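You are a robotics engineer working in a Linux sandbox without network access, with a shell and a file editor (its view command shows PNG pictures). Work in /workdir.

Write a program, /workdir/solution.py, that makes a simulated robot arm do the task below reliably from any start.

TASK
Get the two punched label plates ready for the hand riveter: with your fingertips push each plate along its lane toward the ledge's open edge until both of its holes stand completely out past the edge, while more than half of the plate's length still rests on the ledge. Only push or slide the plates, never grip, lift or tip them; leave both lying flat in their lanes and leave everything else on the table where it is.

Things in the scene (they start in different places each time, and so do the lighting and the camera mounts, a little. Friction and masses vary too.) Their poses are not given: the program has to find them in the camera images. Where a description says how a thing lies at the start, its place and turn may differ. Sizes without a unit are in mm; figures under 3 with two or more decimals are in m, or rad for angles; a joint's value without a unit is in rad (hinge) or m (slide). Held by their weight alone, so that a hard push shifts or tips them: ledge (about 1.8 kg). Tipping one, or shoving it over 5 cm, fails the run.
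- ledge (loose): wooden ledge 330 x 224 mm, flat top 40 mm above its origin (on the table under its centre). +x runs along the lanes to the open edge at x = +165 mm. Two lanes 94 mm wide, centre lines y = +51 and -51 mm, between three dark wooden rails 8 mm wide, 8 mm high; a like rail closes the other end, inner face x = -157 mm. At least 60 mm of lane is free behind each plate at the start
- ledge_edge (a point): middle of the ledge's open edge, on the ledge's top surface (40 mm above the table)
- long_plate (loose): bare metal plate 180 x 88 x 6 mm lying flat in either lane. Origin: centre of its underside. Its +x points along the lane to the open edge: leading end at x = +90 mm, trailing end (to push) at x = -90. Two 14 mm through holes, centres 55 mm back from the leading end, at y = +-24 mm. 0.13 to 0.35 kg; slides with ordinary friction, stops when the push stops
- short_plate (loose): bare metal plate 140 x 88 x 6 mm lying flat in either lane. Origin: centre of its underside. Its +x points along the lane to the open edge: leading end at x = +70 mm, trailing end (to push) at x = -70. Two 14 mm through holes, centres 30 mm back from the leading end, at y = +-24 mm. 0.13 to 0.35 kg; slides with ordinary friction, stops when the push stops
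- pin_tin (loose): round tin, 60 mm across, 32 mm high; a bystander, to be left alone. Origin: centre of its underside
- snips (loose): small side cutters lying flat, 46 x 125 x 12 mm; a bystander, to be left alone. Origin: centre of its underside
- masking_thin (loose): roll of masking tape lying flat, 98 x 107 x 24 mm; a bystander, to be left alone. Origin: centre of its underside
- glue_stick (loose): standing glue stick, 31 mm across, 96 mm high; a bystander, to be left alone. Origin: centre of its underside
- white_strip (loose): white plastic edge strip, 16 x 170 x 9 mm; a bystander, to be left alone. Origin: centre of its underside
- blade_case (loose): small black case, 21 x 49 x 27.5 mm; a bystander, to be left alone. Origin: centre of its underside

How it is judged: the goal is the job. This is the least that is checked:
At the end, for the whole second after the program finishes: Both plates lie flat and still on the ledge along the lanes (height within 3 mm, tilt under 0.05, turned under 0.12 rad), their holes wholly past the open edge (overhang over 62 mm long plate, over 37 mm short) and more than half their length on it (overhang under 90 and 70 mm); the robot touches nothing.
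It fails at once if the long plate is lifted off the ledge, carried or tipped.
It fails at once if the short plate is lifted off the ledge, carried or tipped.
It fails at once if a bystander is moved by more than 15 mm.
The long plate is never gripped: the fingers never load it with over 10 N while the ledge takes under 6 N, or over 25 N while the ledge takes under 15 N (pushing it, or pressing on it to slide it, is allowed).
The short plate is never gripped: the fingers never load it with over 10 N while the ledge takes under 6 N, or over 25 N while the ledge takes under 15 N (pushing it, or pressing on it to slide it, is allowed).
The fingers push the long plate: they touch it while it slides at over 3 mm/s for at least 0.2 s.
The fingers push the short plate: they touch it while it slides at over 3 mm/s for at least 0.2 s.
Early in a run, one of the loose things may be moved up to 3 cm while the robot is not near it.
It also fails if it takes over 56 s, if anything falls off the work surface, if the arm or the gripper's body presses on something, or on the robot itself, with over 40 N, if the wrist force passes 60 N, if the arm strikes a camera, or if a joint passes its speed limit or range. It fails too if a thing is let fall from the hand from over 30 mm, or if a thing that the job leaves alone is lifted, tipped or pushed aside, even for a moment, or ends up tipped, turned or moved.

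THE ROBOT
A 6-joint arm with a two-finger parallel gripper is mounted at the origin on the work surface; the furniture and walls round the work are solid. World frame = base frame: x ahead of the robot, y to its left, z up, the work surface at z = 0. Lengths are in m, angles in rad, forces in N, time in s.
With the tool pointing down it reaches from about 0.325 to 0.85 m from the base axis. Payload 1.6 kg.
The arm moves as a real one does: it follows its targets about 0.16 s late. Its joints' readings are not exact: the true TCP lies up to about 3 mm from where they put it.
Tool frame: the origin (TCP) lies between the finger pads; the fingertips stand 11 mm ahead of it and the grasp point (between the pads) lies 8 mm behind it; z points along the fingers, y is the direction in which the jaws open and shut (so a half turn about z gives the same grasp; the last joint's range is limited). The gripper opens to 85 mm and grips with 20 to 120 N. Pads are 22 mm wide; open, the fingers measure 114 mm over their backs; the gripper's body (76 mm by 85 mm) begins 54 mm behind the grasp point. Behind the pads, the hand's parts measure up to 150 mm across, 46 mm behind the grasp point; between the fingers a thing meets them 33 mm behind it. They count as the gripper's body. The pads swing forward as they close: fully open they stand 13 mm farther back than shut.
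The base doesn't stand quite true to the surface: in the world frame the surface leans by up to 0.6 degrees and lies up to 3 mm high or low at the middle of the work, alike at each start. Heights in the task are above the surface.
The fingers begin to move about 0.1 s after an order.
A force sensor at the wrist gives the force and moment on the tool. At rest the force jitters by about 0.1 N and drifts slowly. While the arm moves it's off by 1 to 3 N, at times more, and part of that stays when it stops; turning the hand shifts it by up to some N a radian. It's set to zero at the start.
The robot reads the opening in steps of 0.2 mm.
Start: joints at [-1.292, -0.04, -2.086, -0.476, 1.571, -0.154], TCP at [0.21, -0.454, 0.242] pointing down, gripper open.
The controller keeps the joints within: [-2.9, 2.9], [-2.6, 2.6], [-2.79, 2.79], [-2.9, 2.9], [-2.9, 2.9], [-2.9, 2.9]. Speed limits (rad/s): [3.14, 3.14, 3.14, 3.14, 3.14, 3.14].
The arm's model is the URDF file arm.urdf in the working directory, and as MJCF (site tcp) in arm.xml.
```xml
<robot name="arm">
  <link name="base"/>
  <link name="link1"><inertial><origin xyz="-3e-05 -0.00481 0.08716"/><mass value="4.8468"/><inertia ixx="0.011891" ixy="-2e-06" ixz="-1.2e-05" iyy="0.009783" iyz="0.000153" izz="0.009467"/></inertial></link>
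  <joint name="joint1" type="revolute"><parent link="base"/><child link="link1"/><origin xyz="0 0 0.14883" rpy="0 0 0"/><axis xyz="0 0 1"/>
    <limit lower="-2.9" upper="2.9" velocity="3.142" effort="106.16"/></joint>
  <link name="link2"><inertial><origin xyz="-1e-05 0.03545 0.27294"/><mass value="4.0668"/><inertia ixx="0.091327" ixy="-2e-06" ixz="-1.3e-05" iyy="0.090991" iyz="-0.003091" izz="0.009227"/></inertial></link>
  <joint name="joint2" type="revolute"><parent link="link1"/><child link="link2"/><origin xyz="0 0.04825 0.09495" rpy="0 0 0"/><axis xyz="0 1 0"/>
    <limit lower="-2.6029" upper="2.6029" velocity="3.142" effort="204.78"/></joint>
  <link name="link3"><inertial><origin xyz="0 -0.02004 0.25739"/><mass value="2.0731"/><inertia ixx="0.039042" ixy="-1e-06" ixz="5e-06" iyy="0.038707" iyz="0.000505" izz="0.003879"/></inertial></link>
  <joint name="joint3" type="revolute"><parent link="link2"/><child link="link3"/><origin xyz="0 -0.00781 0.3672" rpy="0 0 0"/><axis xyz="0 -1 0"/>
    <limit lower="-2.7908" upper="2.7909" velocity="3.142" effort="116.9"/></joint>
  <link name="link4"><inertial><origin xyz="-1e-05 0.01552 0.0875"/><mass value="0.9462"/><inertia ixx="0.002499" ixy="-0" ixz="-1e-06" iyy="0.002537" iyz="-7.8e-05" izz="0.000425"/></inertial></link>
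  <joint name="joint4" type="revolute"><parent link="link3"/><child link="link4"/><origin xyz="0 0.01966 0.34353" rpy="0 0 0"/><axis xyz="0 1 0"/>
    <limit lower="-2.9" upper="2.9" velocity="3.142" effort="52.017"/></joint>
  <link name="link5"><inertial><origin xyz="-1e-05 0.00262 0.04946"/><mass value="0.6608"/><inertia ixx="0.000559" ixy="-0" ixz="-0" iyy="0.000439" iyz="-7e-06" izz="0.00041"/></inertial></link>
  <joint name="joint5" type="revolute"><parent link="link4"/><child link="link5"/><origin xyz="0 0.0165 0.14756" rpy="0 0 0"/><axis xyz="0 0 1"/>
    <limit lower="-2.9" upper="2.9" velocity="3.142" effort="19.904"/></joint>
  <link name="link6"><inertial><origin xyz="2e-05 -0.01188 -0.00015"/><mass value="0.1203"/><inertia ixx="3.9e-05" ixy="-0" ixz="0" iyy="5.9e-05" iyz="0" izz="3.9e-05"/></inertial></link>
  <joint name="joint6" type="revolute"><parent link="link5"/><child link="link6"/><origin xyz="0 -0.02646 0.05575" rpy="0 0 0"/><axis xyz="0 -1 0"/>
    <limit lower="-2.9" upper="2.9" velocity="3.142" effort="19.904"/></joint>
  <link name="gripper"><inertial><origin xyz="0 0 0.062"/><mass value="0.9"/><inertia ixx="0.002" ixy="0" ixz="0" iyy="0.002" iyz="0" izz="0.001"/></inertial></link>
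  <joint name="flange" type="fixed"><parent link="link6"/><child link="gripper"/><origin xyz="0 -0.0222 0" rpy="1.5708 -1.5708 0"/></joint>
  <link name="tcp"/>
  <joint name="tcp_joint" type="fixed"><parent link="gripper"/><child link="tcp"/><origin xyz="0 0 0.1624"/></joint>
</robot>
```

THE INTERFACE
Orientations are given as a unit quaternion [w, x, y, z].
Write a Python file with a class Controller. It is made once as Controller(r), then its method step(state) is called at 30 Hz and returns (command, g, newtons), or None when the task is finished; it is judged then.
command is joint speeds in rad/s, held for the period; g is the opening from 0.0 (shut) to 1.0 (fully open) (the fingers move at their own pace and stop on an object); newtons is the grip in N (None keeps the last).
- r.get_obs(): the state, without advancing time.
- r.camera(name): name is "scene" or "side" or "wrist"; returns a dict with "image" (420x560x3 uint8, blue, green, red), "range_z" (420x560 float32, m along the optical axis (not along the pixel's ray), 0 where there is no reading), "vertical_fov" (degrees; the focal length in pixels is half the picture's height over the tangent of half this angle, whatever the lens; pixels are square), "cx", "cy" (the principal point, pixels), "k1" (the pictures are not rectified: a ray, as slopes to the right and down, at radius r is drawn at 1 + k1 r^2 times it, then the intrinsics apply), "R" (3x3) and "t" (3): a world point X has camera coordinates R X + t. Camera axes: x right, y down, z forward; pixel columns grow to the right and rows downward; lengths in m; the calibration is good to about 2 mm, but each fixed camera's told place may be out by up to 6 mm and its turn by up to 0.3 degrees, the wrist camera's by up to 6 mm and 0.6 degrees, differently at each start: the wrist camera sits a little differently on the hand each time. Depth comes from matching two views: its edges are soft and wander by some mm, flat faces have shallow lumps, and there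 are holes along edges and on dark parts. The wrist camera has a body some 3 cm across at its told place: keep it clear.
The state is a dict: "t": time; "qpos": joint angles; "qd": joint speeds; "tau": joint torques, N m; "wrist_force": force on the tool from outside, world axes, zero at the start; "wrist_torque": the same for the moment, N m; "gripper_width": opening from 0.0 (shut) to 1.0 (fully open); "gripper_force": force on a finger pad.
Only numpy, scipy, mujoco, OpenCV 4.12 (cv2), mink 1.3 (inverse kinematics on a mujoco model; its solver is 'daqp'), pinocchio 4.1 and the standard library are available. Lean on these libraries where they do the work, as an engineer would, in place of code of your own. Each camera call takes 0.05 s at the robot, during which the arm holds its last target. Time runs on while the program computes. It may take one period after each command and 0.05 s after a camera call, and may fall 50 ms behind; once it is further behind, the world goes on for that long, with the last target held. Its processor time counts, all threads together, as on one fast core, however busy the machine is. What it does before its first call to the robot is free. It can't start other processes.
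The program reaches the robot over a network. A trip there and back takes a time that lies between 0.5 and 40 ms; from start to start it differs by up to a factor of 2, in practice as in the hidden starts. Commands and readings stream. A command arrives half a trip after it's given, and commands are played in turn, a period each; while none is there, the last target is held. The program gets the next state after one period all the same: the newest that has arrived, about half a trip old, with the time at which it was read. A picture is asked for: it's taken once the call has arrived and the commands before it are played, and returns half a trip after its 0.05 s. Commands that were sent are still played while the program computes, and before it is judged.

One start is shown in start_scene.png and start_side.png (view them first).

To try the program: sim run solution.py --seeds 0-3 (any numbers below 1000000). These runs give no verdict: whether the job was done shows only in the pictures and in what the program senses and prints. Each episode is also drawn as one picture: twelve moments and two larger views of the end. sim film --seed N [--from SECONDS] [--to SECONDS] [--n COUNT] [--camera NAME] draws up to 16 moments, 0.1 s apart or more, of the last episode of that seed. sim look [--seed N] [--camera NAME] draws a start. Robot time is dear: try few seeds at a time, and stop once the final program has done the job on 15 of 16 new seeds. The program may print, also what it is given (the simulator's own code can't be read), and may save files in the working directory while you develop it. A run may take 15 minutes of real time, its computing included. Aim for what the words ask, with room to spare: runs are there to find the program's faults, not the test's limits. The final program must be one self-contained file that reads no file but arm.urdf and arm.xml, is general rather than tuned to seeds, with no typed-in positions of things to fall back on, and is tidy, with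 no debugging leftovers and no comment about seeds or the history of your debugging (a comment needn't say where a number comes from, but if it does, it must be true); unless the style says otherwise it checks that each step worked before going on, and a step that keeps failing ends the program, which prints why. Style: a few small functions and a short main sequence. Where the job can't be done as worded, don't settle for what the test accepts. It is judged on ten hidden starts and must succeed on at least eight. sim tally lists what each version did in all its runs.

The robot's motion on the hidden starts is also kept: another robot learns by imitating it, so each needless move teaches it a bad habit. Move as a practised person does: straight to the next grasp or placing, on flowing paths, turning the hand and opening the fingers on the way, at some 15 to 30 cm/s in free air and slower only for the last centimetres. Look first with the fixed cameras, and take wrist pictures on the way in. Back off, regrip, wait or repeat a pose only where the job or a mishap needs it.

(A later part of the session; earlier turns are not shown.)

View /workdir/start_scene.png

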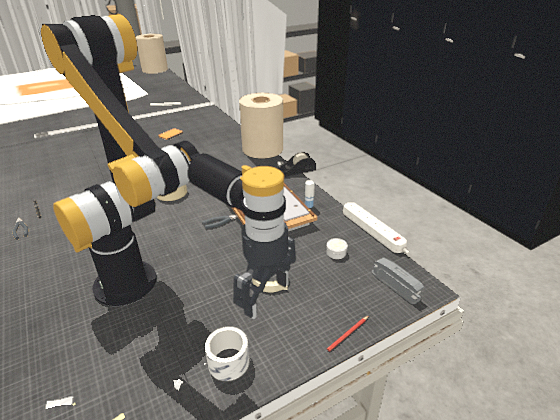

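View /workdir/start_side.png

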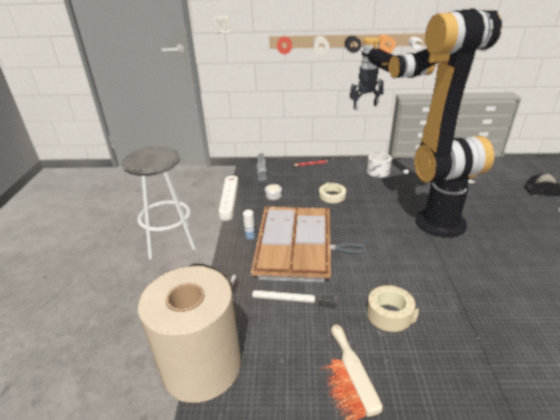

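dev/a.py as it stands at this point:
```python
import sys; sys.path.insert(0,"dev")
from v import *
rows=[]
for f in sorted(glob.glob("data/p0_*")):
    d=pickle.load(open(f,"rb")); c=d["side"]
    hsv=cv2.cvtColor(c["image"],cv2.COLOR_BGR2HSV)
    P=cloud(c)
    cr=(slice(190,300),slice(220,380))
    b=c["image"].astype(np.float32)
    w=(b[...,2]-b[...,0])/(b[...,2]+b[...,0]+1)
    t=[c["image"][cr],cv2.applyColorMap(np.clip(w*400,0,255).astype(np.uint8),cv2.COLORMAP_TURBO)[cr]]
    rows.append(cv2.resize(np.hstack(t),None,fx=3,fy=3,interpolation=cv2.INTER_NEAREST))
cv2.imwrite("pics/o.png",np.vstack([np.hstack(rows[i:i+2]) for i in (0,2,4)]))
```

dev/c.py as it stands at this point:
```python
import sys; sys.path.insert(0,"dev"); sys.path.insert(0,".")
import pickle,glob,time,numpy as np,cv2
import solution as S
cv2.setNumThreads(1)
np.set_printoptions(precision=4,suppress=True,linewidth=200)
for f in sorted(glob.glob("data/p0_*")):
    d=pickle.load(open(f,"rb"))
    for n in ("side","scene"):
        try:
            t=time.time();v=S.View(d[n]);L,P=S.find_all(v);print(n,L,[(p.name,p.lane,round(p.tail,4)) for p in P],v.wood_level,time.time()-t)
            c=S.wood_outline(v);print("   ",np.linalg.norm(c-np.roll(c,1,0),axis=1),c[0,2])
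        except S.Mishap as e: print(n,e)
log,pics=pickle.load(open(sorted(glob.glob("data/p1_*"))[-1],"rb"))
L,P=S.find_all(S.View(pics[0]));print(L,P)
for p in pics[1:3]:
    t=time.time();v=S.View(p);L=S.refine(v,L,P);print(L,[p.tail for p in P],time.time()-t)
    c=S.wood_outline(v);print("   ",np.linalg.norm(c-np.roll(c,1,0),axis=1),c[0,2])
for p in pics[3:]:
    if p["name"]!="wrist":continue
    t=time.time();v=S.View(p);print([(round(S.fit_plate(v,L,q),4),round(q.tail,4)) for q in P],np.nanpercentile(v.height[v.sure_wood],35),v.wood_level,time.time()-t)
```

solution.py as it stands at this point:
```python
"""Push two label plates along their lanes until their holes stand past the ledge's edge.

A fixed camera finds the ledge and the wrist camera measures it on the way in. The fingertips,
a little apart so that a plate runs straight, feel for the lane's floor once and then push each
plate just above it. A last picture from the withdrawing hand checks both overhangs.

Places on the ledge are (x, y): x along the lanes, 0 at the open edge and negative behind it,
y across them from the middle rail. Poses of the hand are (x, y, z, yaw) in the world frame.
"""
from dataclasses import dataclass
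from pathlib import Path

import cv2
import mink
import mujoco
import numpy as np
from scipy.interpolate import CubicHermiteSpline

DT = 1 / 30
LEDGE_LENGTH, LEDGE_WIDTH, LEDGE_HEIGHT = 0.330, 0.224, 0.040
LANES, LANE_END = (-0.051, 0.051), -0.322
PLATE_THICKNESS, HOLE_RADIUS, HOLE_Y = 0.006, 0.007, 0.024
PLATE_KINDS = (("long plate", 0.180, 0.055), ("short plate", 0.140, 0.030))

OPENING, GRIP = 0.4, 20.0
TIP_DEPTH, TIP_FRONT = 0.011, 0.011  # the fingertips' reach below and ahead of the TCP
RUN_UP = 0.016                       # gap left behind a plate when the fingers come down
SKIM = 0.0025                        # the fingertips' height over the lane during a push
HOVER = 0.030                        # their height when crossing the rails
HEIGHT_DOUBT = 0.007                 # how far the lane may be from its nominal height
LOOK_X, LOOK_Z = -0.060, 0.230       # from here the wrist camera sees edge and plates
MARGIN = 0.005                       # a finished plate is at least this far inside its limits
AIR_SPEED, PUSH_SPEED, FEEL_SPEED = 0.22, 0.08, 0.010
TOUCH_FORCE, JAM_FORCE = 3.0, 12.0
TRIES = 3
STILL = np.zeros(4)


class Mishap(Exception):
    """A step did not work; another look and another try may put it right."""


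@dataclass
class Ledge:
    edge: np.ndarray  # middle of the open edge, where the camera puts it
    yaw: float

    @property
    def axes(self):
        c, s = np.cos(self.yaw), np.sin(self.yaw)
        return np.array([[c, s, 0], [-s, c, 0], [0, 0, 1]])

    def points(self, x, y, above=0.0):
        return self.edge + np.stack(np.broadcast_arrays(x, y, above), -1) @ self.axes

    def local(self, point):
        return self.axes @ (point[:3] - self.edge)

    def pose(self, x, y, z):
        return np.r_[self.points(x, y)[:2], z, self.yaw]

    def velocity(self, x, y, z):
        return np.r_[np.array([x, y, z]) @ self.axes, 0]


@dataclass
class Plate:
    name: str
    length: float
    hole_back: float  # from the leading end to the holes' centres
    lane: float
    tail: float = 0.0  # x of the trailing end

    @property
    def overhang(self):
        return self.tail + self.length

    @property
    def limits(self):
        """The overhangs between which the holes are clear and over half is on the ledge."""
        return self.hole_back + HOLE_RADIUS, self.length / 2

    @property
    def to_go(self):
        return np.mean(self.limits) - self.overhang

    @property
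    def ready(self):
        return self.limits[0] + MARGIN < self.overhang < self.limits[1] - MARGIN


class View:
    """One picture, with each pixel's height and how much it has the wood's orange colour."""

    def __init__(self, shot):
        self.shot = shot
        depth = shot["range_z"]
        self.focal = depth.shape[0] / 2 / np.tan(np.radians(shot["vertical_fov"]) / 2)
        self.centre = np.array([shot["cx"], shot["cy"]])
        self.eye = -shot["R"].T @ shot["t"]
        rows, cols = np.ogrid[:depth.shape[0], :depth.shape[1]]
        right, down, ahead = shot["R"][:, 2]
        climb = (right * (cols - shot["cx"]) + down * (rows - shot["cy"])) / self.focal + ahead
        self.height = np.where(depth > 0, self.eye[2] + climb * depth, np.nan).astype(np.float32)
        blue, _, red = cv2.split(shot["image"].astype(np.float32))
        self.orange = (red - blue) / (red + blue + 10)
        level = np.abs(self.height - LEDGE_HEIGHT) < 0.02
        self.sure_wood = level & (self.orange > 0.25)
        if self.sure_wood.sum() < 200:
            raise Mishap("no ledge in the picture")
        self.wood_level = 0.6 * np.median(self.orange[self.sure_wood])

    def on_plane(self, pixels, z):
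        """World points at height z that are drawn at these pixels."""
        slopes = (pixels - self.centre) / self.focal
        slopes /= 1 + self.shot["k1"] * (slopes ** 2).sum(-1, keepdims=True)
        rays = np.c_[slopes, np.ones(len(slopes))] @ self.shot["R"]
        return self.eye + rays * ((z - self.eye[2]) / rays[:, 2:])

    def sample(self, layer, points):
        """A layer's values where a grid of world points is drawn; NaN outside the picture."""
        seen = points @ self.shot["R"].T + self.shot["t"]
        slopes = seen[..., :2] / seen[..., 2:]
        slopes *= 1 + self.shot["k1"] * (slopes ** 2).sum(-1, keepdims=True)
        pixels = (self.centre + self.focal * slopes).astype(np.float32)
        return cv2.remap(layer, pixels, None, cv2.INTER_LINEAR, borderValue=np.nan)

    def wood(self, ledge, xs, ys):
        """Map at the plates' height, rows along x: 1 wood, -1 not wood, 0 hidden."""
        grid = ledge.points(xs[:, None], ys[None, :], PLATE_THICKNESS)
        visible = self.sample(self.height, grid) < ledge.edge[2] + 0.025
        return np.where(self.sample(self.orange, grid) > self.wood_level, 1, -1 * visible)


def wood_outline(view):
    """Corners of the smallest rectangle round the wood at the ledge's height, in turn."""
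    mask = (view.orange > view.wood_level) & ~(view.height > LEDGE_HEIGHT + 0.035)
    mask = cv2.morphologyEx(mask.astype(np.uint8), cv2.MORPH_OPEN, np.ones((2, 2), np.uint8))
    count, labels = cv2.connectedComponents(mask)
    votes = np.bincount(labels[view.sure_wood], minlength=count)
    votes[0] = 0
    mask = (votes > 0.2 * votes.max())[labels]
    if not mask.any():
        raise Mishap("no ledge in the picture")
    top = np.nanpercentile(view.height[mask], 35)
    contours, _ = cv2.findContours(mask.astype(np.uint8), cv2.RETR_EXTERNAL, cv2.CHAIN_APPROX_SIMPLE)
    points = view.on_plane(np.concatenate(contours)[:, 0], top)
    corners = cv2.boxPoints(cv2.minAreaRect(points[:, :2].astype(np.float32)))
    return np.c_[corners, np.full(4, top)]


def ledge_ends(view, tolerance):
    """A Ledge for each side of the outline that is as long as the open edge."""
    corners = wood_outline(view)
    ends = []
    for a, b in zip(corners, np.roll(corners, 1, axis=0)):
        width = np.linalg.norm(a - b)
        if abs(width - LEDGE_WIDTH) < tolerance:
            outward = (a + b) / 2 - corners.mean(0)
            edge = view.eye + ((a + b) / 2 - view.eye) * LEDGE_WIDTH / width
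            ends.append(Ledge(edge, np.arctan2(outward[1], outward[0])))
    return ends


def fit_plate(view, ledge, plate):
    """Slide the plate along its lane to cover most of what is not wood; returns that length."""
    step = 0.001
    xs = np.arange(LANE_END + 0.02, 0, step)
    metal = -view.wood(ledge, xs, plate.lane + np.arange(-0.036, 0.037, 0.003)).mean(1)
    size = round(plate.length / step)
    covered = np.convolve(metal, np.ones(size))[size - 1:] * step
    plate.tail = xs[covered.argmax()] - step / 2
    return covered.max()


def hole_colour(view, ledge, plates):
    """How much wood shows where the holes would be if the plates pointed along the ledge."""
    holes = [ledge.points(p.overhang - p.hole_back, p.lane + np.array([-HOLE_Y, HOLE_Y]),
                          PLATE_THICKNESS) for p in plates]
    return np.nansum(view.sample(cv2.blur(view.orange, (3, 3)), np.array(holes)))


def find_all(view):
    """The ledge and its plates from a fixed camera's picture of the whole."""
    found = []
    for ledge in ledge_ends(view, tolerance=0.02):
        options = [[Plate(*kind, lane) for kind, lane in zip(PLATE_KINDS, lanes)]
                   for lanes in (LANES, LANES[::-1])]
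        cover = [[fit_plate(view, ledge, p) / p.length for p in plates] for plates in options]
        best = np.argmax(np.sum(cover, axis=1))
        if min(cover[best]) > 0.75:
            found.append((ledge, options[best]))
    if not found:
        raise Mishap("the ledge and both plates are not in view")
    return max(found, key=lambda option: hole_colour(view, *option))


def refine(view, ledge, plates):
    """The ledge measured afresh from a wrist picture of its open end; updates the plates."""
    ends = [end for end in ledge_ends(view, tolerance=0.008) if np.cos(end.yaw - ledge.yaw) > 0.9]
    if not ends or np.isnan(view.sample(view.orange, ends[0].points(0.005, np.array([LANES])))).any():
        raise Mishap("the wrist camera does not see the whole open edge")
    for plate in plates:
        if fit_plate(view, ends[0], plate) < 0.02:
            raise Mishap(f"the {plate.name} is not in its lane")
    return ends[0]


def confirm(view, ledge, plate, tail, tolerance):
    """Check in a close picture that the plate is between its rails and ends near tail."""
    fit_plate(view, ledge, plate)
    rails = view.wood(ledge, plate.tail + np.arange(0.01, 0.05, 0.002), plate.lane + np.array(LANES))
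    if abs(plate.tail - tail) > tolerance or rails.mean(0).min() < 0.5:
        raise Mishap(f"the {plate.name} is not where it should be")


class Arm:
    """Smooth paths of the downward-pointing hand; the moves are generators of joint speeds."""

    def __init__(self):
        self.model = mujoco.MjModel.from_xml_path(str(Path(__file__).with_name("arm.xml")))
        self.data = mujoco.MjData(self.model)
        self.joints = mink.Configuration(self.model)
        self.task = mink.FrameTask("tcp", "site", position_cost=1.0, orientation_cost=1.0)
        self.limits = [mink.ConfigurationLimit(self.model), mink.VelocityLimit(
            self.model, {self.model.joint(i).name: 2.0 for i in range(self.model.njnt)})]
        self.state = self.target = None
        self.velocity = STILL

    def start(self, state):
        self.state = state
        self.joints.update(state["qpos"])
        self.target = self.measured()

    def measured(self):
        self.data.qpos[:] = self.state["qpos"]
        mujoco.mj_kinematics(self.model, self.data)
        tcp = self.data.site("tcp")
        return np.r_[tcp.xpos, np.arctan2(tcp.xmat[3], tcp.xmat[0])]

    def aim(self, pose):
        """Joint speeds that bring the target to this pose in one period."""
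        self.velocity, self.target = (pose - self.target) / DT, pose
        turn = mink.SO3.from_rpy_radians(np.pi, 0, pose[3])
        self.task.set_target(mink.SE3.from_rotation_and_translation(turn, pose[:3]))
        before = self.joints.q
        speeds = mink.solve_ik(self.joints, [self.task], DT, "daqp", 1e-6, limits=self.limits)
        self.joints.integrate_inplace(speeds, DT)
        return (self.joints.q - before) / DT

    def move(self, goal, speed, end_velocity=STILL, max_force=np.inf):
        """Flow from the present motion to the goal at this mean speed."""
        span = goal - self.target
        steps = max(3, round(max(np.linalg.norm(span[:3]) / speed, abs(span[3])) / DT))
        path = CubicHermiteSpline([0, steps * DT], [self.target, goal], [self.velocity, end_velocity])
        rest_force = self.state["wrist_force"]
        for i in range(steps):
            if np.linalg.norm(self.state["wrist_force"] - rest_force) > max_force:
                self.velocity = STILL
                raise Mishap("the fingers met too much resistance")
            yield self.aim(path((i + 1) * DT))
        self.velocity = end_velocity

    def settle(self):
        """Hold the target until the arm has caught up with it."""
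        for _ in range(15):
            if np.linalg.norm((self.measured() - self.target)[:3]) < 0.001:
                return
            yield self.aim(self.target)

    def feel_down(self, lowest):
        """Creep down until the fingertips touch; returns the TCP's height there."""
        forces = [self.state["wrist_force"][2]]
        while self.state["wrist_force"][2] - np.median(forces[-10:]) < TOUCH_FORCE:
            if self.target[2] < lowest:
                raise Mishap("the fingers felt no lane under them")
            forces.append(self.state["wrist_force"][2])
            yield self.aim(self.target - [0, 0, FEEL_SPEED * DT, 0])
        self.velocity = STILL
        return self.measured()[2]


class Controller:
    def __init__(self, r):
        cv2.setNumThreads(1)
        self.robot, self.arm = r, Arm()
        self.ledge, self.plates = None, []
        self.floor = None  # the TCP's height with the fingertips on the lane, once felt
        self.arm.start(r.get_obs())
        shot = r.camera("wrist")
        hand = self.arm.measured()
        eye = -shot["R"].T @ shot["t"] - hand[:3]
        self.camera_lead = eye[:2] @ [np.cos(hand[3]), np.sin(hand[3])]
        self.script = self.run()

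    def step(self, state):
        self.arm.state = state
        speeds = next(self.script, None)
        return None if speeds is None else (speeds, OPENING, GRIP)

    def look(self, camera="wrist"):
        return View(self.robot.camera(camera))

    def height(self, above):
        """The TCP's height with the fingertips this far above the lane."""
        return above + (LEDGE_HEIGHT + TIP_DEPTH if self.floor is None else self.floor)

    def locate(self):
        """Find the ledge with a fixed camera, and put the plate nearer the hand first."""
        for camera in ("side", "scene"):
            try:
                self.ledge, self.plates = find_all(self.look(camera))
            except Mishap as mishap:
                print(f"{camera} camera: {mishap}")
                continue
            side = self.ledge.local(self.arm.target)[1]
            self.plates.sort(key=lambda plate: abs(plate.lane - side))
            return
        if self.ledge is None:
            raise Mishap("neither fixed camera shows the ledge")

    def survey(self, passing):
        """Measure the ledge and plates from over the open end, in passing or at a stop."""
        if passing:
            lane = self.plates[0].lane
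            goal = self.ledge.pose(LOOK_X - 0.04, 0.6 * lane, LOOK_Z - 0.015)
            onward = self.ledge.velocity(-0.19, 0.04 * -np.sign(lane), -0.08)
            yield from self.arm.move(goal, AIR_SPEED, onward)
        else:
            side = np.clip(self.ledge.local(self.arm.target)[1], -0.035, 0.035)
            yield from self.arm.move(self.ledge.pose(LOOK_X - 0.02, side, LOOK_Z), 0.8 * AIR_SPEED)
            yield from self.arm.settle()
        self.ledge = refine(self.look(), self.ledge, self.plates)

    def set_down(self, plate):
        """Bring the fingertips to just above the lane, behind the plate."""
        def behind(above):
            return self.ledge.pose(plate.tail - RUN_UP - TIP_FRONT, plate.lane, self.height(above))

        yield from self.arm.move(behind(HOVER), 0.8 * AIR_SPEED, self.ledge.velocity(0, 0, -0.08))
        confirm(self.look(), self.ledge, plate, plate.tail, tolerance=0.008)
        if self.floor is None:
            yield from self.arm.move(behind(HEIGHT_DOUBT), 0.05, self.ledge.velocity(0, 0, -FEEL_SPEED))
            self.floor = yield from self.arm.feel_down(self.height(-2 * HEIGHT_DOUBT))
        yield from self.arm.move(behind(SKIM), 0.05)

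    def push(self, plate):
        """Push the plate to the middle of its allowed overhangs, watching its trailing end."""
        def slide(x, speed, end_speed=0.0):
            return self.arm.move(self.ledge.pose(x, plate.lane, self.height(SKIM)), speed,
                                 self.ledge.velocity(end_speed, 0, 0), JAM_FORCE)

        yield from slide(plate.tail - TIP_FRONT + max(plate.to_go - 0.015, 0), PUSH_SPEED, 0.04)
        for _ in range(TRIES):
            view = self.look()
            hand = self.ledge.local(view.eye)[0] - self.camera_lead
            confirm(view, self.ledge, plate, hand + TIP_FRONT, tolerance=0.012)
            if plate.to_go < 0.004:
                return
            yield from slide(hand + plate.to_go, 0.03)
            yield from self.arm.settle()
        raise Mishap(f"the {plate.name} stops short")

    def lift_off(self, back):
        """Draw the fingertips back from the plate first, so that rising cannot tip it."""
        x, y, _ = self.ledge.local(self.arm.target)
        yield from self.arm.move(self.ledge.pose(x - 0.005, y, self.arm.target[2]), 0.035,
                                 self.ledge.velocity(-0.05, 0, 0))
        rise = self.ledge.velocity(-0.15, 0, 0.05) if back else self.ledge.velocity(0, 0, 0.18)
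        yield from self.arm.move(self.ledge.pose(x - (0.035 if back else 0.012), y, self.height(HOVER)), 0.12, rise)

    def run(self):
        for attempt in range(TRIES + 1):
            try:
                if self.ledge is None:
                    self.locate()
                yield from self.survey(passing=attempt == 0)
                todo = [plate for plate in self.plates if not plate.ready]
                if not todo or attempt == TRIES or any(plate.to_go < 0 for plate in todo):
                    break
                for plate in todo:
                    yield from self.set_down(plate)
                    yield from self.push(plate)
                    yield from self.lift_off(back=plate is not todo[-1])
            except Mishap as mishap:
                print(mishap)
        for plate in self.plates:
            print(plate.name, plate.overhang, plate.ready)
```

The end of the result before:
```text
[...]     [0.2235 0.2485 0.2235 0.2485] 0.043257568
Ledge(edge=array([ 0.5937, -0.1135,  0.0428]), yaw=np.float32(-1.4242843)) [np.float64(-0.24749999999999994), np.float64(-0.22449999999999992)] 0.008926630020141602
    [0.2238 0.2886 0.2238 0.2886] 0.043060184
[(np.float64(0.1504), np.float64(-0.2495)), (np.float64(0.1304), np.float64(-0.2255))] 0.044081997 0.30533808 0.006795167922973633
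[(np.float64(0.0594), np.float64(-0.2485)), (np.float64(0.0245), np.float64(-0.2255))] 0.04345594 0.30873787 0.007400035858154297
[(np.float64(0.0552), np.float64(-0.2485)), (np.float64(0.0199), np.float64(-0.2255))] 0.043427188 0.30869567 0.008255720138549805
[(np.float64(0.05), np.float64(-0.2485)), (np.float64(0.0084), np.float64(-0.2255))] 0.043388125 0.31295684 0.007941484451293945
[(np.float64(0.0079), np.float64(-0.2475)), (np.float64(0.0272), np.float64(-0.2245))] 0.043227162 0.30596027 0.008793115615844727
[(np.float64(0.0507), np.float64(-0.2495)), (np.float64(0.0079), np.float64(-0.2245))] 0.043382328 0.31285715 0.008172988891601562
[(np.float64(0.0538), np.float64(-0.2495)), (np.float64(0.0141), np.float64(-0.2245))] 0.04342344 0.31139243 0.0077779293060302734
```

```bash
cd /workdir; python - <<'E'
s=open("solution.py").read()
a=s.index("def wood_outline"); b=s.index("def fit_plate")
s=s[:a]+'''def wood_patches(view):
    """Pixel outlines of the sizeable patches of wood at about the ledge's height."""
    mask = (view.orange > view.wood_level) & ~(view.height > LEDGE_HEIGHT + 0.035)
    mask = cv2.morphologyEx(mask.astype(np.uint8), cv2.MORPH_OPEN, np.ones((3, 3), np.uint8))
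    outlines, _ = cv2.findContours(mask, cv2.RETR_EXTERNAL, cv2.CHAIN_APPROX_SIMPLE)
    return [outline[:, 0] for outline in outlines if cv2.contourArea(outline) > 300]


def ledge_ends(points, tolerance):
    """A Ledge for each side of the rectangle round the points that is as long as the open edge."""
    corners = cv2.boxPoints(cv2.minAreaRect(points[:, :2].astype(np.float32))).astype(float)
    ends = []
    for a, b in zip(corners, np.roll(corners, 1, axis=0)):
        if abs(np.linalg.norm(a - b) - LEDGE_WIDTH) < tolerance:
            outward = (a + b) / 2 - corners.mean(0)
            ends.append(Ledge(np.r_[(a + b) / 2, points[0, 2]], np.arctan2(outward[1], outward[0])))
    return ends


'''+s[b:]
s=s.replace('''    for ledge in ledge_ends(view, tolerance=0.02):
''','''    ends = [end for patch in wood_patches(view)
            for end in ledge_ends(view.on_plane(patch, LEDGE_HEIGHT), tolerance=0.02)]
    for ledge in ends:
''')
s=s.replace('''    ends = [end for end in ledge_ends(view, tolerance=0.008) if np.cos(end.yaw - ledge.yaw) > 0.9]
''','''    patches = [view.on_plane(patch, view.wood_height) for patch in wood_patches(view)]
    ends = ledge_ends(np.concatenate(patches), tolerance=0.008)
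    ends = [end for end in ends if np.cos(end.yaw - ledge.yaw) > 0.9]
''')
s=s.replace('''        level = np.abs(self.height - LEDGE_HEIGHT) < 0.02
        self.sure_wood = level & (self.orange > 0.25)
        if self.sure_wood.sum() < 200:
            raise Mishap("no ledge in the picture")
        self.wood_level = 0.6 * np.median(self.orange[self.sure_wood])
''','''        wood = (np.abs(self.height - LEDGE_HEIGHT) < 0.025) & (self.orange > 0.25)
        if wood.sum() < 200:
            raise Mishap("no ledge in the picture")
        self.wood_level = 0.65 * np.median(self.orange[wood])
        self.wood_height = np.percentile(self.height[wood], 35)  # the lanes, not the rails
''')
open("solution.py","w").write(s)
s=open("dev/c.py").read()
s="\n".join(l for l in s.split("\n") if "wood_outline" not in l).replace("np.nanpercentile(v.height[v.sure_wood],35)","v.wood_height")
open("dev/c.py","w").write(s)
E
python dev/c.py
```

```text
side Ledge(edge=array([ 0.487 , -0.0488,  0.04  ]), yaw=np.float64(-1.5816933741931702)) [('long plate', 0.051, np.float64(-0.2715)), ('short plate', -0.051, np.float64(-0.2105))] 0.17551927 0.013799428939819336
scene the ledge and both plates are not in view
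side Ledge(edge=array([ 0.4887, -0.2169,  0.04  ]), yaw=np.float64(-1.7753369291861552)) [('long plate', -0.051, np.float64(-0.2535)), ('short plate', 0.051, np.float64(-0.2145))] 0.18571429 0.010817766189575195
scene the ledge and both plates are not in view
side Ledge(edge=array([ 0.5898, -0.1291,  0.04  ]), yaw=np.float64(-1.4422349828487637)) [('long plate', -0.051, np.float64(-0.2505)), ('short plate', 0.051, np.float64(-0.2405))] 0.18623595 0.010898828506469727
scene Ledge(edge=array([ 0.5787, -0.0142,  0.04  ]), yaw=np.float64(1.6622408968477975)) [('long plate', -0.051, np.float64(-0.3025)), ('short plate', 0.051, np.float64(-0.3025))] 0.2304289 0.016091585159301758
side Ledge(edge=array([ 0.4726, -0.073 ,  0.04  ]), yaw=np.float64(-1.5662195387763336)) [('long plate', -0.051, np.float64(-0.2225)), ('short plate', 0.051, np.float64(-0.1865))] 0.17482758 0.01069331169128418
scene the ledge and both plates are not in view
side Ledge(edge=array([ 0.5096, -0.0978,  0.04  ]), yaw=np.float64(-1.6576948471405537)) [('long plate', -0.051, np.float64(-0.2595)), ('short plate', 0.051, np.float64(-0.1905))] 0.18088685 0.012671232223510742
scene the ledge and both plates are not in view
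side Ledge(edge=array([ 0.4951, -0.0926,  0.04  ]), yaw=np.float64(-1.5043485797705842)) [('long plate', -0.051, np.float64(-0.2415)), ('short plate', 0.051, np.float64(-0.1795))] 0.17415093 0.009339570999145508
scene the ledge and both plates are not in view
Ledge(edge=array([ 0.5898, -0.1294,  0.04  ]), yaw=np.float64(-1.442235207738153)) [Plate(name='long plate', length=0.18, hole_back=0.055, lane=-0.051, tail=np.float64(-0.26249999999999996)), Plate(name='short plate', length=0.14, hole_back=0.03, lane=0.051, tail=np.float64(-0.24049999999999994))]
Ledge(edge=array([ 0.5942, -0.1159,  0.0433]), yaw=np.float64(-1.4254936708499941)) [np.float64(-0.24849999999999994), np.float64(-0.22549999999999992)] 0.006247997283935547
Ledge(edge=array([ 0.5943, -0.1142,  0.0431]), yaw=np.float64(-1.425974779314395)) [np.float64(-0.24849999999999994), np.float64(-0.22449999999999992)] 0.006254673004150391
[(np.float64(0.1503), np.float64(-0.2495)), (np.float64(0.131), np.float64(-0.2265))] 0.044081185 0.33070177 0.0053942203521728516
[(np.float64(0.0598), np.float64(-0.2495)), (np.float64(0.0239), np.float64(-0.2265))] 0.043456536 0.33446598 0.006185293197631836
[(np.float64(0.0553), np.float64(-0.2495)), (np.float64(0.0194), np.float64(-0.2265))] 0.043427546 0.33434504 0.005975246429443359
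[(np.float64(0.0505), np.float64(-0.2495)), (np.float64(0.0076), np.float64(-0.2255))] 0.043388657 0.33903655 0.006511211395263672
[(np.float64(0.0082), np.float64(-0.2485)), (np.float64(0.027), np.float64(-0.2245))] 0.043227337 0.33145693 0.007134914398193359
[(np.float64(0.0504), np.float64(-0.2495)), (np.float64(0.0076), np.float64(-0.2255))] 0.043382667 0.33892858 0.00658416748046875
[(np.float64(0.053), np.float64(-0.2495)), (np.float64(0.0138), np.float64(-0.2255))] 0.04342374 0.3372852 0.0063097476959228516
```

```bash
cd /workdir; cat > solution.py <<'E'
"""Push two label plates along their lanes until their holes stand past the ledge's edge.

A fixed camera finds the ledge and the wrist camera measures it on the way in. The fingertips,
a little apart so that a plate runs straight, feel for the lane's floor once and then push each
plate just above it. A last picture from the withdrawn hand checks both overhangs.

Places on the ledge are (x, y): x along the lanes, 0 at the open edge and negative behind it,
y across them from the middle rail. Poses of the hand are (x, y, z, yaw) in the world frame.
"""
from dataclasses import dataclass

import cv2
import mink
import mujoco
import numpy as np
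from scipy.interpolate import CubicHermiteSpline

DT = 1 / 30
LEDGE_LENGTH, LEDGE_WIDTH, LEDGE_HEIGHT = 0.330, 0.224, 0.040
LANES, LANE_LENGTH = (-0.051, 0.051), 0.322
PLATE_THICKNESS, HOLE_RADIUS, HOLE_Y = 0.006, 0.007, 0.024
PLATE_KINDS = (("long plate", 0.180, 0.055), ("short plate", 0.140, 0.030))

OPENING, GRIP = 0.4, 20.0
TIP_DEPTH, TIP_FRONT = 0.011, 0.011  # the fingertips' reach below and ahead of the TCP
RUN_UP = 0.016                       # gap left behind a plate when the fingers come down
SKIM = 0.0025                        # the fingertips' height over the lane during a push
HOVER = 0.030                        # their height when crossing the rails
HEIGHT_DOUBT = 0.007                 # how far the lane may be from its nominal height
LOOK_X, LOOK_Z = -0.060, 0.230       # from here the wrist camera sees the edge and the plates
MARGIN = 0.005                       # a finished plate is at least this far inside its limits
AIR_SPEED, PUSH_SPEED, FEEL_SPEED = 0.21, 0.08, 0.010
TOUCH_FORCE, JAM_FORCE = 4.0, 10.0
TRIES = 3
STILL = np.zeros(4)


class Mishap(Exception):
    """A step did not work; another look and another try may put it right."""


@dataclass
class Ledge:
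    edge: np.ndarray  # middle of the open edge, where the camera puts it
    yaw: float

    @property
    def axes(self):
        c, s = np.cos(self.yaw), np.sin(self.yaw)
        return np.array([[c, s, 0], [-s, c, 0], [0, 0, 1]])

    def points(self, x, y, above=0.0):
        return self.edge + np.stack(np.broadcast_arrays(x, y, above), -1) @ self.axes

    def local(self, point):
        return self.axes @ (point[:3] - self.edge)

    def covers(self, point):
        x, y, _ = self.local(point)
        return -LEDGE_LENGTH < x < 0 and abs(y) < LEDGE_WIDTH / 2

    def pose(self, x, y, z):
        return np.r_[self.points(x, y)[:2], z, self.yaw]

    def velocity(self, x, y, z):
        return np.r_[np.array([x, y, z]) @ self.axes, 0]


@dataclass
class Plate:
    name: str
    length: float
    hole_back: float  # from the leading end to the holes' centres
    lane: float
    tail: float = 0.0  # x of the trailing end

    @property
    def overhang(self):
        return self.tail + self.length

    @property
    def limits(self):
        """The overhangs between which the holes are clear and over half is on the ledge."""
        return self.hole_back + HOLE_RADIUS, self.length / 2

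    @property
    def to_go(self):
        return np.mean(self.limits) - self.overhang

    @property
    def ready(self):
        return self.limits[0] + MARGIN < self.overhang < self.limits[1] - MARGIN


class View:
    """One picture, with each pixel's height and how much it has the wood's orange colour."""

    def __init__(self, shot):
        self.shot = shot
        depth = shot["range_z"]
        self.focal = depth.shape[0] / 2 / np.tan(np.radians(shot["vertical_fov"]) / 2)
        self.centre = np.array([shot["cx"], shot["cy"]])
        self.eye = -shot["R"].T @ shot["t"]
        rows, cols = np.ogrid[:depth.shape[0], :depth.shape[1]]
        right, down, ahead = shot["R"][:, 2]
        climb = (right * (cols - shot["cx"]) + down * (rows - shot["cy"])) / self.focal + ahead
        self.height = np.where(depth > 0, self.eye[2] + climb * depth, np.nan).astype(np.float32)
        blue, _, red = cv2.split(shot["image"].astype(np.float32))
        self.orange = (red - blue) / (red + blue + 10)
        wood = (np.abs(self.height - LEDGE_HEIGHT) < 0.025) & (self.orange > 0.25)
        if wood.sum() < 200:
            raise Mishap("no ledge in the picture")
        self.wood_level = 0.65 * np.median(self.orange[wood])
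        self.wood_height = np.percentile(self.height[wood], 35)  # the lanes, not the rails

    def on_plane(self, pixels, z):
        """World points at height z that are drawn at these pixels."""
        slopes = (pixels - self.centre) / self.focal
        slopes /= 1 + self.shot["k1"] * (slopes ** 2).sum(-1, keepdims=True)
        rays = np.c_[slopes, np.ones(len(slopes))] @ self.shot["R"]
        return self.eye + rays * ((z - self.eye[2]) / rays[:, 2:])

    def sample(self, layer, points):
        """A layer's values where a grid of world points is drawn; NaN outside the picture."""
        seen = points @ self.shot["R"].T + self.shot["t"]
        slopes = seen[..., :2] / seen[..., 2:]
        slopes *= 1 + self.shot["k1"] * (slopes ** 2).sum(-1, keepdims=True)
        pixels = (self.centre + self.focal * slopes).astype(np.float32)
        return cv2.remap(layer, pixels, None, cv2.INTER_LINEAR, borderValue=np.nan)

    def wood_map(self, ledge, xs, ys):
        """Map at the plates' height, a row for each x: 1 wood, -1 not wood, 0 hidden."""
        grid = ledge.points(xs[:, None], ys[None, :], PLATE_THICKNESS)
        visible = self.sample(self.height, grid) < ledge.edge[2] + 0.025
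        return np.where(self.sample(self.orange, grid) > self.wood_level, 1, -1 * visible)

    def wood_patches(self, z):
        """Outlines, laid out at height z, of the sizeable patches of low-lying wood."""
        mask = (self.orange > self.wood_level) & ~(self.height > LEDGE_HEIGHT + 0.035)
        mask = cv2.morphologyEx(mask.astype(np.uint8), cv2.MORPH_OPEN, np.ones((3, 3), np.uint8))
        outlines, _ = cv2.findContours(mask, cv2.RETR_EXTERNAL, cv2.CHAIN_APPROX_NONE)
        return [self.on_plane(line[:, 0], z) for line in outlines if cv2.contourArea(line) > 300]


def ledge_ends(points, tolerance, min_length):
    """A Ledge for each side of the rectangle round the points that could be the open edge."""
    corners = cv2.boxPoints(cv2.minAreaRect(points[:, :2].astype(np.float32))).astype(float)
    ends = []
    for a, b in zip(corners, np.roll(corners, 1, axis=0)):
        middle = (a + b) / 2
        outward = middle - corners.mean(0)
        width, length = np.linalg.norm(a - b), 2 * np.linalg.norm(outward)
        if abs(width - LEDGE_WIDTH) < tolerance and length > min_length:
            ends.append(Ledge(np.r_[middle, points[0, 2]], np.arctan2(outward[1], outward[0])))
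    return ends


def fit_plate(view, ledge, plate):
    """Set the plate's tail to cover most of what is not wood; returns the length so covered."""
    step = 0.001
    xs = np.arange(-LANE_LENGTH, 0, step)
    metal = -view.wood_map(ledge, xs, plate.lane + np.arange(-0.036, 0.037, 0.003)).mean(1)
    size = round(plate.length / step)
    covered = np.convolve(metal, np.ones(size))[size - 1:] * step
    plate.tail = xs[covered.argmax()] - step / 2
    return covered.max()


def hole_colour(view, ledge, plates):
    """How much wood shows where the holes are if this end of the ledge is the open one."""
    xs = np.array([plate.overhang - plate.hole_back for plate in plates]).repeat(2)
    ys = np.add.outer([plate.lane for plate in plates], [-HOLE_Y, HOLE_Y]).ravel()
    around = ledge.points(xs[:, None] + np.linspace(-0.01, 0.01, 11), ys[:, None], PLATE_THICKNESS)
    return np.ptp(view.sample(view.orange, around), axis=1).sum()


def find_all(view):
    """The ledge and its plates, roughly, from a fixed camera's picture of the whole."""
    found = []
    for patch in view.wood_patches(LEDGE_HEIGHT):
        for ledge in ledge_ends(patch, tolerance=0.025, min_length=LEDGE_LENGTH - 0.02):
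            options = [[Plate(*kind, lane) for kind, lane in zip(PLATE_KINDS, lanes)]
                       for lanes in (LANES, LANES[::-1])]
            cover = [[fit_plate(view, ledge, p) / p.length for p in plates] for plates in options]
            best = np.argmax(np.sum(cover, axis=1))
            if min(cover[best]) > 0.6:
                found.append((ledge, options[best]))
    if not found:
        raise Mishap("the ledge and both plates are not in view")
    return max(found, key=lambda option: hole_colour(view, *option))


def refine(view, ledge, plates):
    """The ledge measured afresh from a wrist picture of its open end; updates the plates."""
    patches = [p for p in view.wood_patches(view.wood_height) if ledge.covers(p.mean(0))]
    ends = ledge_ends(np.concatenate(patches), tolerance=0.008, min_length=0.1) if patches else []
    end = next((end for end in ends if np.cos(end.yaw - ledge.yaw) > 0.9), None)
    beyond_corners = (0.004, np.array([[-1, 1]]) * (LEDGE_WIDTH / 2 + 0.002))
    if end is None or np.isnan(view.sample(view.orange, end.points(*beyond_corners))).any():
        raise Mishap("the wrist camera does not see the whole open edge")
    for plate in plates:
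        if fit_plate(view, end, plate) < 0.015:
            raise Mishap(f"the {plate.name} is not seen in its lane")
    return end


def confirm(view, ledge, plate, tail, tolerance):
    """Measure the plate's tail in a close picture; it and the rails must be as expected."""
    fit_plate(view, ledge, plate)
    rails = view.wood_map(ledge, plate.tail + np.arange(0.01, 0.05, 0.002), np.add(plate.lane, LANES))
    if abs(plate.tail - tail) > tolerance or rails.mean(0).min() < 0.5:
        raise Mishap(f"the {plate.name} is not where it should be")


class Arm:
    """Smooth paths of the downward-pointing hand; the moves are generators of joint speeds."""

    def __init__(self):
        self.model = mujoco.MjModel.from_xml_path("arm.xml")
        self.data = mujoco.MjData(self.model)
        self.joints = mink.Configuration(self.model)
        self.task = mink.FrameTask("tcp", "site", position_cost=1.0, orientation_cost=1.0)
        top_speeds = {self.model.joint(i).name: 2.0 for i in range(self.model.njnt)}
        self.limits = [mink.ConfigurationLimit(self.model), mink.VelocityLimit(self.model, top_speeds)]
        self.state = self.target = None
        self.velocity = STILL

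    def start(self, state):
        self.state = state
        self.joints.update(state["qpos"])
        self.target = self.measured()

    def measured(self):
        self.data.qpos[:] = self.state["qpos"]
        mujoco.mj_kinematics(self.model, self.data)
        tcp = self.data.site("tcp")
        return np.r_[tcp.xpos, np.arctan2(tcp.xmat[3], tcp.xmat[0])]

    def aim(self, pose):
        """Joint speeds that bring the target to this pose in one period."""
        self.velocity, self.target = (pose - self.target) / DT, pose
        turn = mink.SO3.from_rpy_radians(np.pi, 0, pose[3])
        self.task.set_target(mink.SE3.from_rotation_and_translation(turn, pose[:3]))
        speeds = mink.solve_ik(self.joints, [self.task], DT, "daqp", 1e-6, limits=self.limits)
        self.joints.integrate_inplace(speeds, DT)
        return speeds

    def move(self, goal, speed, end_velocity=STILL):
        """Flow from the present motion to the goal at this mean speed."""
        span = goal - self.target
        steps = max(3, round(max(np.linalg.norm(span[:3]) / speed, abs(span[3])) / DT))
        path = CubicHermiteSpline([0, steps * DT], [self.target, goal], [self.velocity, end_velocity])
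        for i in range(steps):
            yield self.aim(path((i + 1) * DT))
        self.velocity = end_velocity

    def settle(self):
        """Hold the target until the arm has caught up with it."""
        for _ in range(15):
            if np.linalg.norm((self.measured() - self.target)[:3]) < 0.002:
                return
            yield self.aim(self.target)

    def feel_down(self, lowest):
        """Creep down until the fingertips touch; returns the TCP's height there."""
        forces = [self.state["wrist_force"][2]]
        while self.state["wrist_force"][2] - np.median(forces[-10:]) < TOUCH_FORCE:
            if self.target[2] < lowest:
                raise Mishap("the fingers felt no lane under them")
            forces.append(self.state["wrist_force"][2])
            yield self.aim(self.target - [0, 0, FEEL_SPEED * DT, 0])
        self.velocity = STILL
        return self.measured()[2]


class Controller:
    def __init__(self, r):
        cv2.setNumThreads(1)
        self.robot, self.arm = r, Arm()
        self.ledge, self.plates = None, []
        self.floor = None  # the TCP's height with the fingertips on the lane, once felt
        self.arm.start(r.get_obs())
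        shot, hand = r.camera("wrist"), self.arm.target
        mount = -shot["R"].T @ shot["t"] - hand[:3]
        self.camera_lead = mount[:2] @ [np.cos(hand[3]), np.sin(hand[3])]
        self.script = self.run()

    def step(self, state):
        self.arm.state = state
        speeds = next(self.script, None)
        return None if speeds is None else (speeds, OPENING, GRIP)

    def look(self, camera="wrist"):
        return View(self.robot.camera(camera))

    def height(self, above):
        """The TCP's height with the fingertips this far above the lane."""
        return above + (LEDGE_HEIGHT + TIP_DEPTH if self.floor is None else self.floor)

    def locate(self):
        """Find the ledge with a fixed camera, and put the plate nearer the hand first."""
        for camera in ("side", "scene"):
            try:
                self.ledge, self.plates = find_all(self.look(camera))
            except Mishap as mishap:
                print(f"{camera} camera: {mishap}")
                continue
            side = self.ledge.local(self.arm.target)[1]
            self.plates.sort(key=lambda plate: abs(plate.lane - side))
            return
        if self.ledge is None:
            raise Mishap("neither fixed camera shows the ledge")

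    def survey(self, passing):
        """Measure the ledge and the plates from over the open end, in passing or at a stop."""
        side = np.clip(self.ledge.local(self.arm.target)[1], -0.03, 0.03)
        if passing:
            # The arm trails its target, so the picture is asked for a little farther on.
            yield from self.arm.move(self.ledge.pose(LOOK_X - 0.04, side, LOOK_Z - 0.015), AIR_SPEED,
                                     self.ledge.velocity(-0.18, -side, -0.09))
        else:
            yield from self.arm.move(self.ledge.pose(LOOK_X, side, LOOK_Z), AIR_SPEED)
            yield from self.arm.settle()
        view = self.look()
        try:
            self.ledge = refine(view, self.ledge, self.plates)
        except Mishap:
            self.locate()
            raise

    def set_down(self, plate):
        """Bring the fingertips to just above the lane, behind the plate."""
        def down_to(above, speed, end_speed):
            goal = self.ledge.pose(plate.tail - RUN_UP - TIP_FRONT, plate.lane, self.height(above))
            return self.arm.move(goal, speed, self.ledge.velocity(0, 0, -end_speed))

        yield from down_to(HOVER, 0.8 * AIR_SPEED, 0.08)
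        confirm(self.look(), self.ledge, plate, plate.tail, tolerance=0.008)
        if self.floor is None:
            yield from down_to(HEIGHT_DOUBT, 0.05, FEEL_SPEED)
            self.floor = yield from self.arm.feel_down(self.height(-2 * HEIGHT_DOUBT))
        yield from down_to(SKIM, 0.05, 0.0)

    def slide(self, plate, x, speed, end_speed=0.0):
        """Skim along the plate's lane to x, unless something holds the fingers back."""
        goal = self.ledge.pose(x, plate.lane, self.height(SKIM))
        for speeds in self.arm.move(goal, speed, self.ledge.velocity(end_speed, 0, 0)):
            yield speeds
            if -self.ledge.axes[0] @ self.arm.state["wrist_force"] > JAM_FORCE:
                self.arm.velocity = STILL
                raise Mishap(f"the {plate.name} is stuck")

    def push(self, plate):
        """Push the plate to the middle of its allowed overhangs, watching its trailing end."""
        most_of_the_way = plate.tail - TIP_FRONT + max(plate.to_go - 0.015, 0.005)
        yield from self.slide(plate, most_of_the_way, PUSH_SPEED, end_speed=0.045)
        for _ in range(TRIES):
            view = self.look()
            hand = self.ledge.local(view.eye)[0] - self.camera_lead
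            confirm(view, self.ledge, plate, hand + TIP_FRONT, tolerance=0.015)
            if plate.to_go < 0.004:
                return
            yield from self.slide(plate, hand + plate.to_go, 0.03)
            yield from self.arm.settle()
        raise Mishap(f"the {plate.name} stops short")

    def lift_off(self, going_back):
        """Leave the lane, drawing back from the plate first so that rising cannot tip it."""
        x, y, _ = self.ledge.local(self.arm.target)
        yield from self.arm.move(self.ledge.pose(x - 0.006, y, self.arm.target[2]), 0.04,
                                 self.ledge.velocity(-0.07, 0, 0))
        back, onward = (0.04, (-0.17, 0, 0.06)) if going_back else (0.014, (0, 0, 0.2))
        yield from self.arm.move(self.ledge.pose(x - back, y, self.height(HOVER)), 0.13,
                                 self.ledge.velocity(*onward))

    def job(self, first_try):
        if self.ledge is None:
            self.locate()
        yield from self.survey(passing=first_try)
        todo = [plate for plate in self.plates if not plate.ready and plate.to_go > 0]
        for plate in todo:
            yield from self.set_down(plate)
            yield from self.push(plate)
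            yield from self.lift_off(going_back=plate is not todo[-1])
        if todo:
            yield from self.survey(passing=False)
        for plate in self.plates:
            if not plate.ready:
                raise Mishap(f"the {plate.name} overhangs by {1000 * plate.overhang:.0f} mm")

    def run(self):
        for attempt in range(TRIES):
            try:
                yield from self.job(first_try=attempt == 0)
            except Mishap as mishap:
                print(f"try {attempt + 1} failed: {mishap}")
                if self.arm.target[2] < self.height(HOVER / 2):
                    yield from self.lift_off(going_back=False)
                self.floor = None
            else:
                print("done:", ", ".join(f"{p.name} {1000 * p.overhang:.0f} mm out" for p in self.plates))
                return
        print("gave up: the job is not done")
        yield from self.arm.settle()
E
cat > dev/wrap.txt <<'E'

import pickle, time
_C=Controller
class Controller(_C):
    def __init__(s,r):
        s.log=[];s.pics=[];super().__init__(r)
    def look(s,camera="wrist"):
        shot=s.robot.camera(camera); shot["name"]=camera; shot["time"]=s.arm.state["t"]; s.pics.append(shot); s.pend=True
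        return View(shot)
    def step(s,st):
        s.pend=False; t0=time.process_time()
        out=super().step(st)
        if s.pend and s.ledge is not None:
            print("t %.2f"%st["t"],s.ledge.edge.round(4),round(s.ledge.yaw,3),[(p.name[0],round(1000*p.overhang,1)) for p in s.plates],"tip",round(1000*(s.ledge.local(-s.pics[-1]["R"].T@s.pics[-1]["t"])[0]-s.camera_lead+TIP_FRONT),1),"tails",[round(1000*p.tail) for p in s.plates],"floor",s.floor)
        s.log.append(np.r_[st["t"],s.arm.target,s.arm.measured(),st["wrist_force"],st["gripper_width"]])
        if out is None:
            for n in ("scene","side"): s.look(n)
            pickle.dump((np.array(s.log),s.pics,s.ledge.edge,s.ledge.yaw,s.floor),open("/workdir/data/r_%d.pkl"%int(time.time()*1000),"wb"))
        return out
E
cat > dev/d.py <<'E'
import sys; sys.path.insert(0,".")
import pickle,glob,numpy as np,solution as S
shots=[pickle.load(open(f,"rb"))["side"] for f in sorted(glob.glob("data/p0_*"))]+[pickle.load(open(f,"rb"))[1][0] for f in sorted(glob.glob("data/r_*"))]
for sh in shots:
    v=S.View(sh); out=[]
    for patch in v.wood_patches(.04):
        for L in S.ledge_ends(patch,.025,.31):
            o=[[S.Plate(*k,l) for k,l in zip(S.PLATE_KINDS,ls)] for ls in (S.LANES,S.LANES[::-1])]
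            c=np.array([[S.fit_plate(v,L,p)/p.length for p in ps] for ps in o]);b=c.sum(1).argmax()
            import cv2
            out.append("yaw %.2f size %s cover %s vs %s holes %.2f"%(L.yaw,np.round(sorted(cv2.minAreaRect(patch[:,:2].astype(np.float32))[1]),3),c[b].round(2),c[1-b].round(2),S.hole_colour(v,L,o[b])))
    print(" | ".join(sorted(out)), round(v.wood_height,3))
E
python dev/d.py; cat solution.py dev/wrap.txt > dev/w.py; sim run dev/w.py --seeds 1-2
```

```text
yaw -1.58 size [0.229 0.35 ] cover [0.99 0.99] vs [0.74 0.99] holes 0.16 | yaw 1.56 size [0.229 0.35 ] cover [0.99 0.99] vs [0.73 0.99] holes 0.01 0.044
yaw -1.78 size [0.227 0.346] cover [0.99 0.95] vs [0.73 0.99] holes 0.08 | yaw 1.37 size [0.227 0.346] cover [0.99 0.95] vs [0.72 0.99] holes 0.01 0.033
yaw -1.44 size [0.229 0.351] cover [0.98 0.98] vs [0.72 0.98] holes 0.16 | yaw 1.70 size [0.229 0.351] cover [0.98 0.98] vs [0.72 0.99] holes 0.01 0.041
yaw -1.57 size [0.225 0.341] cover [0.99 1.  ] vs [0.74 0.99] holes 0.10 | yaw 1.58 size [0.225 0.341] cover [0.99 1.  ] vs [0.74 0.99] holes 0.00 0.035
yaw -1.66 size [0.228 0.347] cover [0.99 0.98] vs [0.71 1.  ] holes 0.14 | yaw 1.48 size [0.228 0.347] cover [0.99 0.98] vs [0.71 1.  ] holes 0.01 0.038
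yaw -1.50 size [0.227 0.346] cover [0.99 0.98] vs [0.71 1.  ] holes 0.17 | yaw 1.64 size [0.227 0.346] cover [0.99 0.98] vs [0.7 1. ] holes 0.01 0.022
seed 1: ran (12.21 s)
  peaks (forces smoothed over 0.04 s; joint_speed as a share of its limit): {'wrist_N': 1.31, 'joint_speed': 0.24}
  printed:
    t 0.06 [ 0.5898 -0.1291  0.04  ] -1.442 [('l', np.float64(-70.5)), ('s', np.float64(-100.5))] tip -1330.9 tails [-250, -240] floor None
    t 2.68 [ 0.5942 -0.1141  0.043 ] -1.427 [('l', np.float64(-68.5)), ('s', np.float64(-84.5))] tip -49.7 tails [-248, -224] floor None
    try 1 failed: the long plate is not where it should be
    t 4.14 [ 0.5942 -0.1141  0.043 ] -1.427 [('l', np.float64(-69.5)), ('s', np.float64(-84.5))] tip -261.4 tails [-249, -224] floor None
    t 5.67 [ 0.5943 -0.1142  0.043 ] -1.426 [('l', np.float64(-68.5)), ('s', np.float64(-84.5))] tip -49.5 tails [-248, -224] floor None
    try 2 failed: the long plate is not where it should be
    t 7.30 [ 0.5943 -0.1142  0.043 ] -1.426 [('l', np.float64(-69.5)), ('s', np.float64(-84.5))] tip -259.8 tails [-249, -224] floor None
    t 8.83 [ 0.5943 -0.1142  0.043 ] -1.426 [('l', np.float64(-68.5)), ('s', np.float64(-84.5))] tip -49.4 tails [-248, -224] floor None
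    try 3 failed: the long plate is not where it should be
    gave up: the job is not done
    t 10.46 [ 0.5943 -0.1142  0.043 ] -1.426 [('l', np.float64(-69.5)), ('s', np.float64(-84.5))] tip -259.8 tails [-249, -224] floor None
seed 2: ran (14.54 s)
  peaks (forces smoothed over 0.04 s; joint_speed as a share of its limit): {'wrist_N': 12.28, 'joint_speed': 0.33}
  printed:
    t 0.06 [ 0.4887 -0.2169  0.04  ] -1.775 [('l', np.float64(-73.5)), ('s', np.float64(-74.5))] tip -1383.4 tails [-253, -214] floor None
    t 2.17 [ 0.481  -0.2229  0.0412] -1.77 [('l', np.float64(-61.5)), ('s', np.float64(-60.5))] tip -68.5 tails [-241, -200] floor None
    t 3.50 [ 0.481  -0.2229  0.0412] -1.77 [('l', np.float64(-61.5)), ('s', np.float64(-60.5))] tip -254.6 tails [-241, -200] floor None
    t 6.77 [ 0.481  -0.2229  0.0412] -1.77 [('l', np.float64(45.5)), ('s', np.float64(-60.5))] tip -128.1 tails [-134, -200] floor 0.05129837052768421
    t 7.53 [ 0.481  -0.2229  0.0412] -1.77 [('l', np.float64(73.5)), ('s', np.float64(-60.5))] tip -99.7 tails [-106, -200] floor 0.05129837052768421
    t 8.86 [ 0.481  -0.2229  0.0412] -1.77 [('l', np.float64(73.5)), ('s', np.float64(-60.5))] tip -212.6 tails [-106, -200] floor 0.05129837052768421
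    t 10.88 [ 0.481  -0.2229  0.0412] -1.77 [('l', np.float64(73.5)), ('s', np.float64(22.5))] tip -111.0 tails [-106, -117] floor 0.05129837052768421
    t 11.68 [ 0.481  -0.2229  0.0412] -1.77 [('l', np.float64(73.5)), ('s', np.float64(51.5))] tip -81.5 tails [-106, -88] floor 0.05129837052768421
    done: long plate 75 mm out, short plate 52 mm out
    t 13.07 [ 0.4808 -0.2236  0.0419] -1.771 [('l', np.float64(74.5)), ('s', np.float64(51.5))] tip -50.7 tails [-105, -88] floor 0.05129837052768421
seed 1 drawn, picture: /workdir/pics/film_9_1.png
seed 2 drawn, picture: /workdir/pics/film_9_2.png
2 run
```

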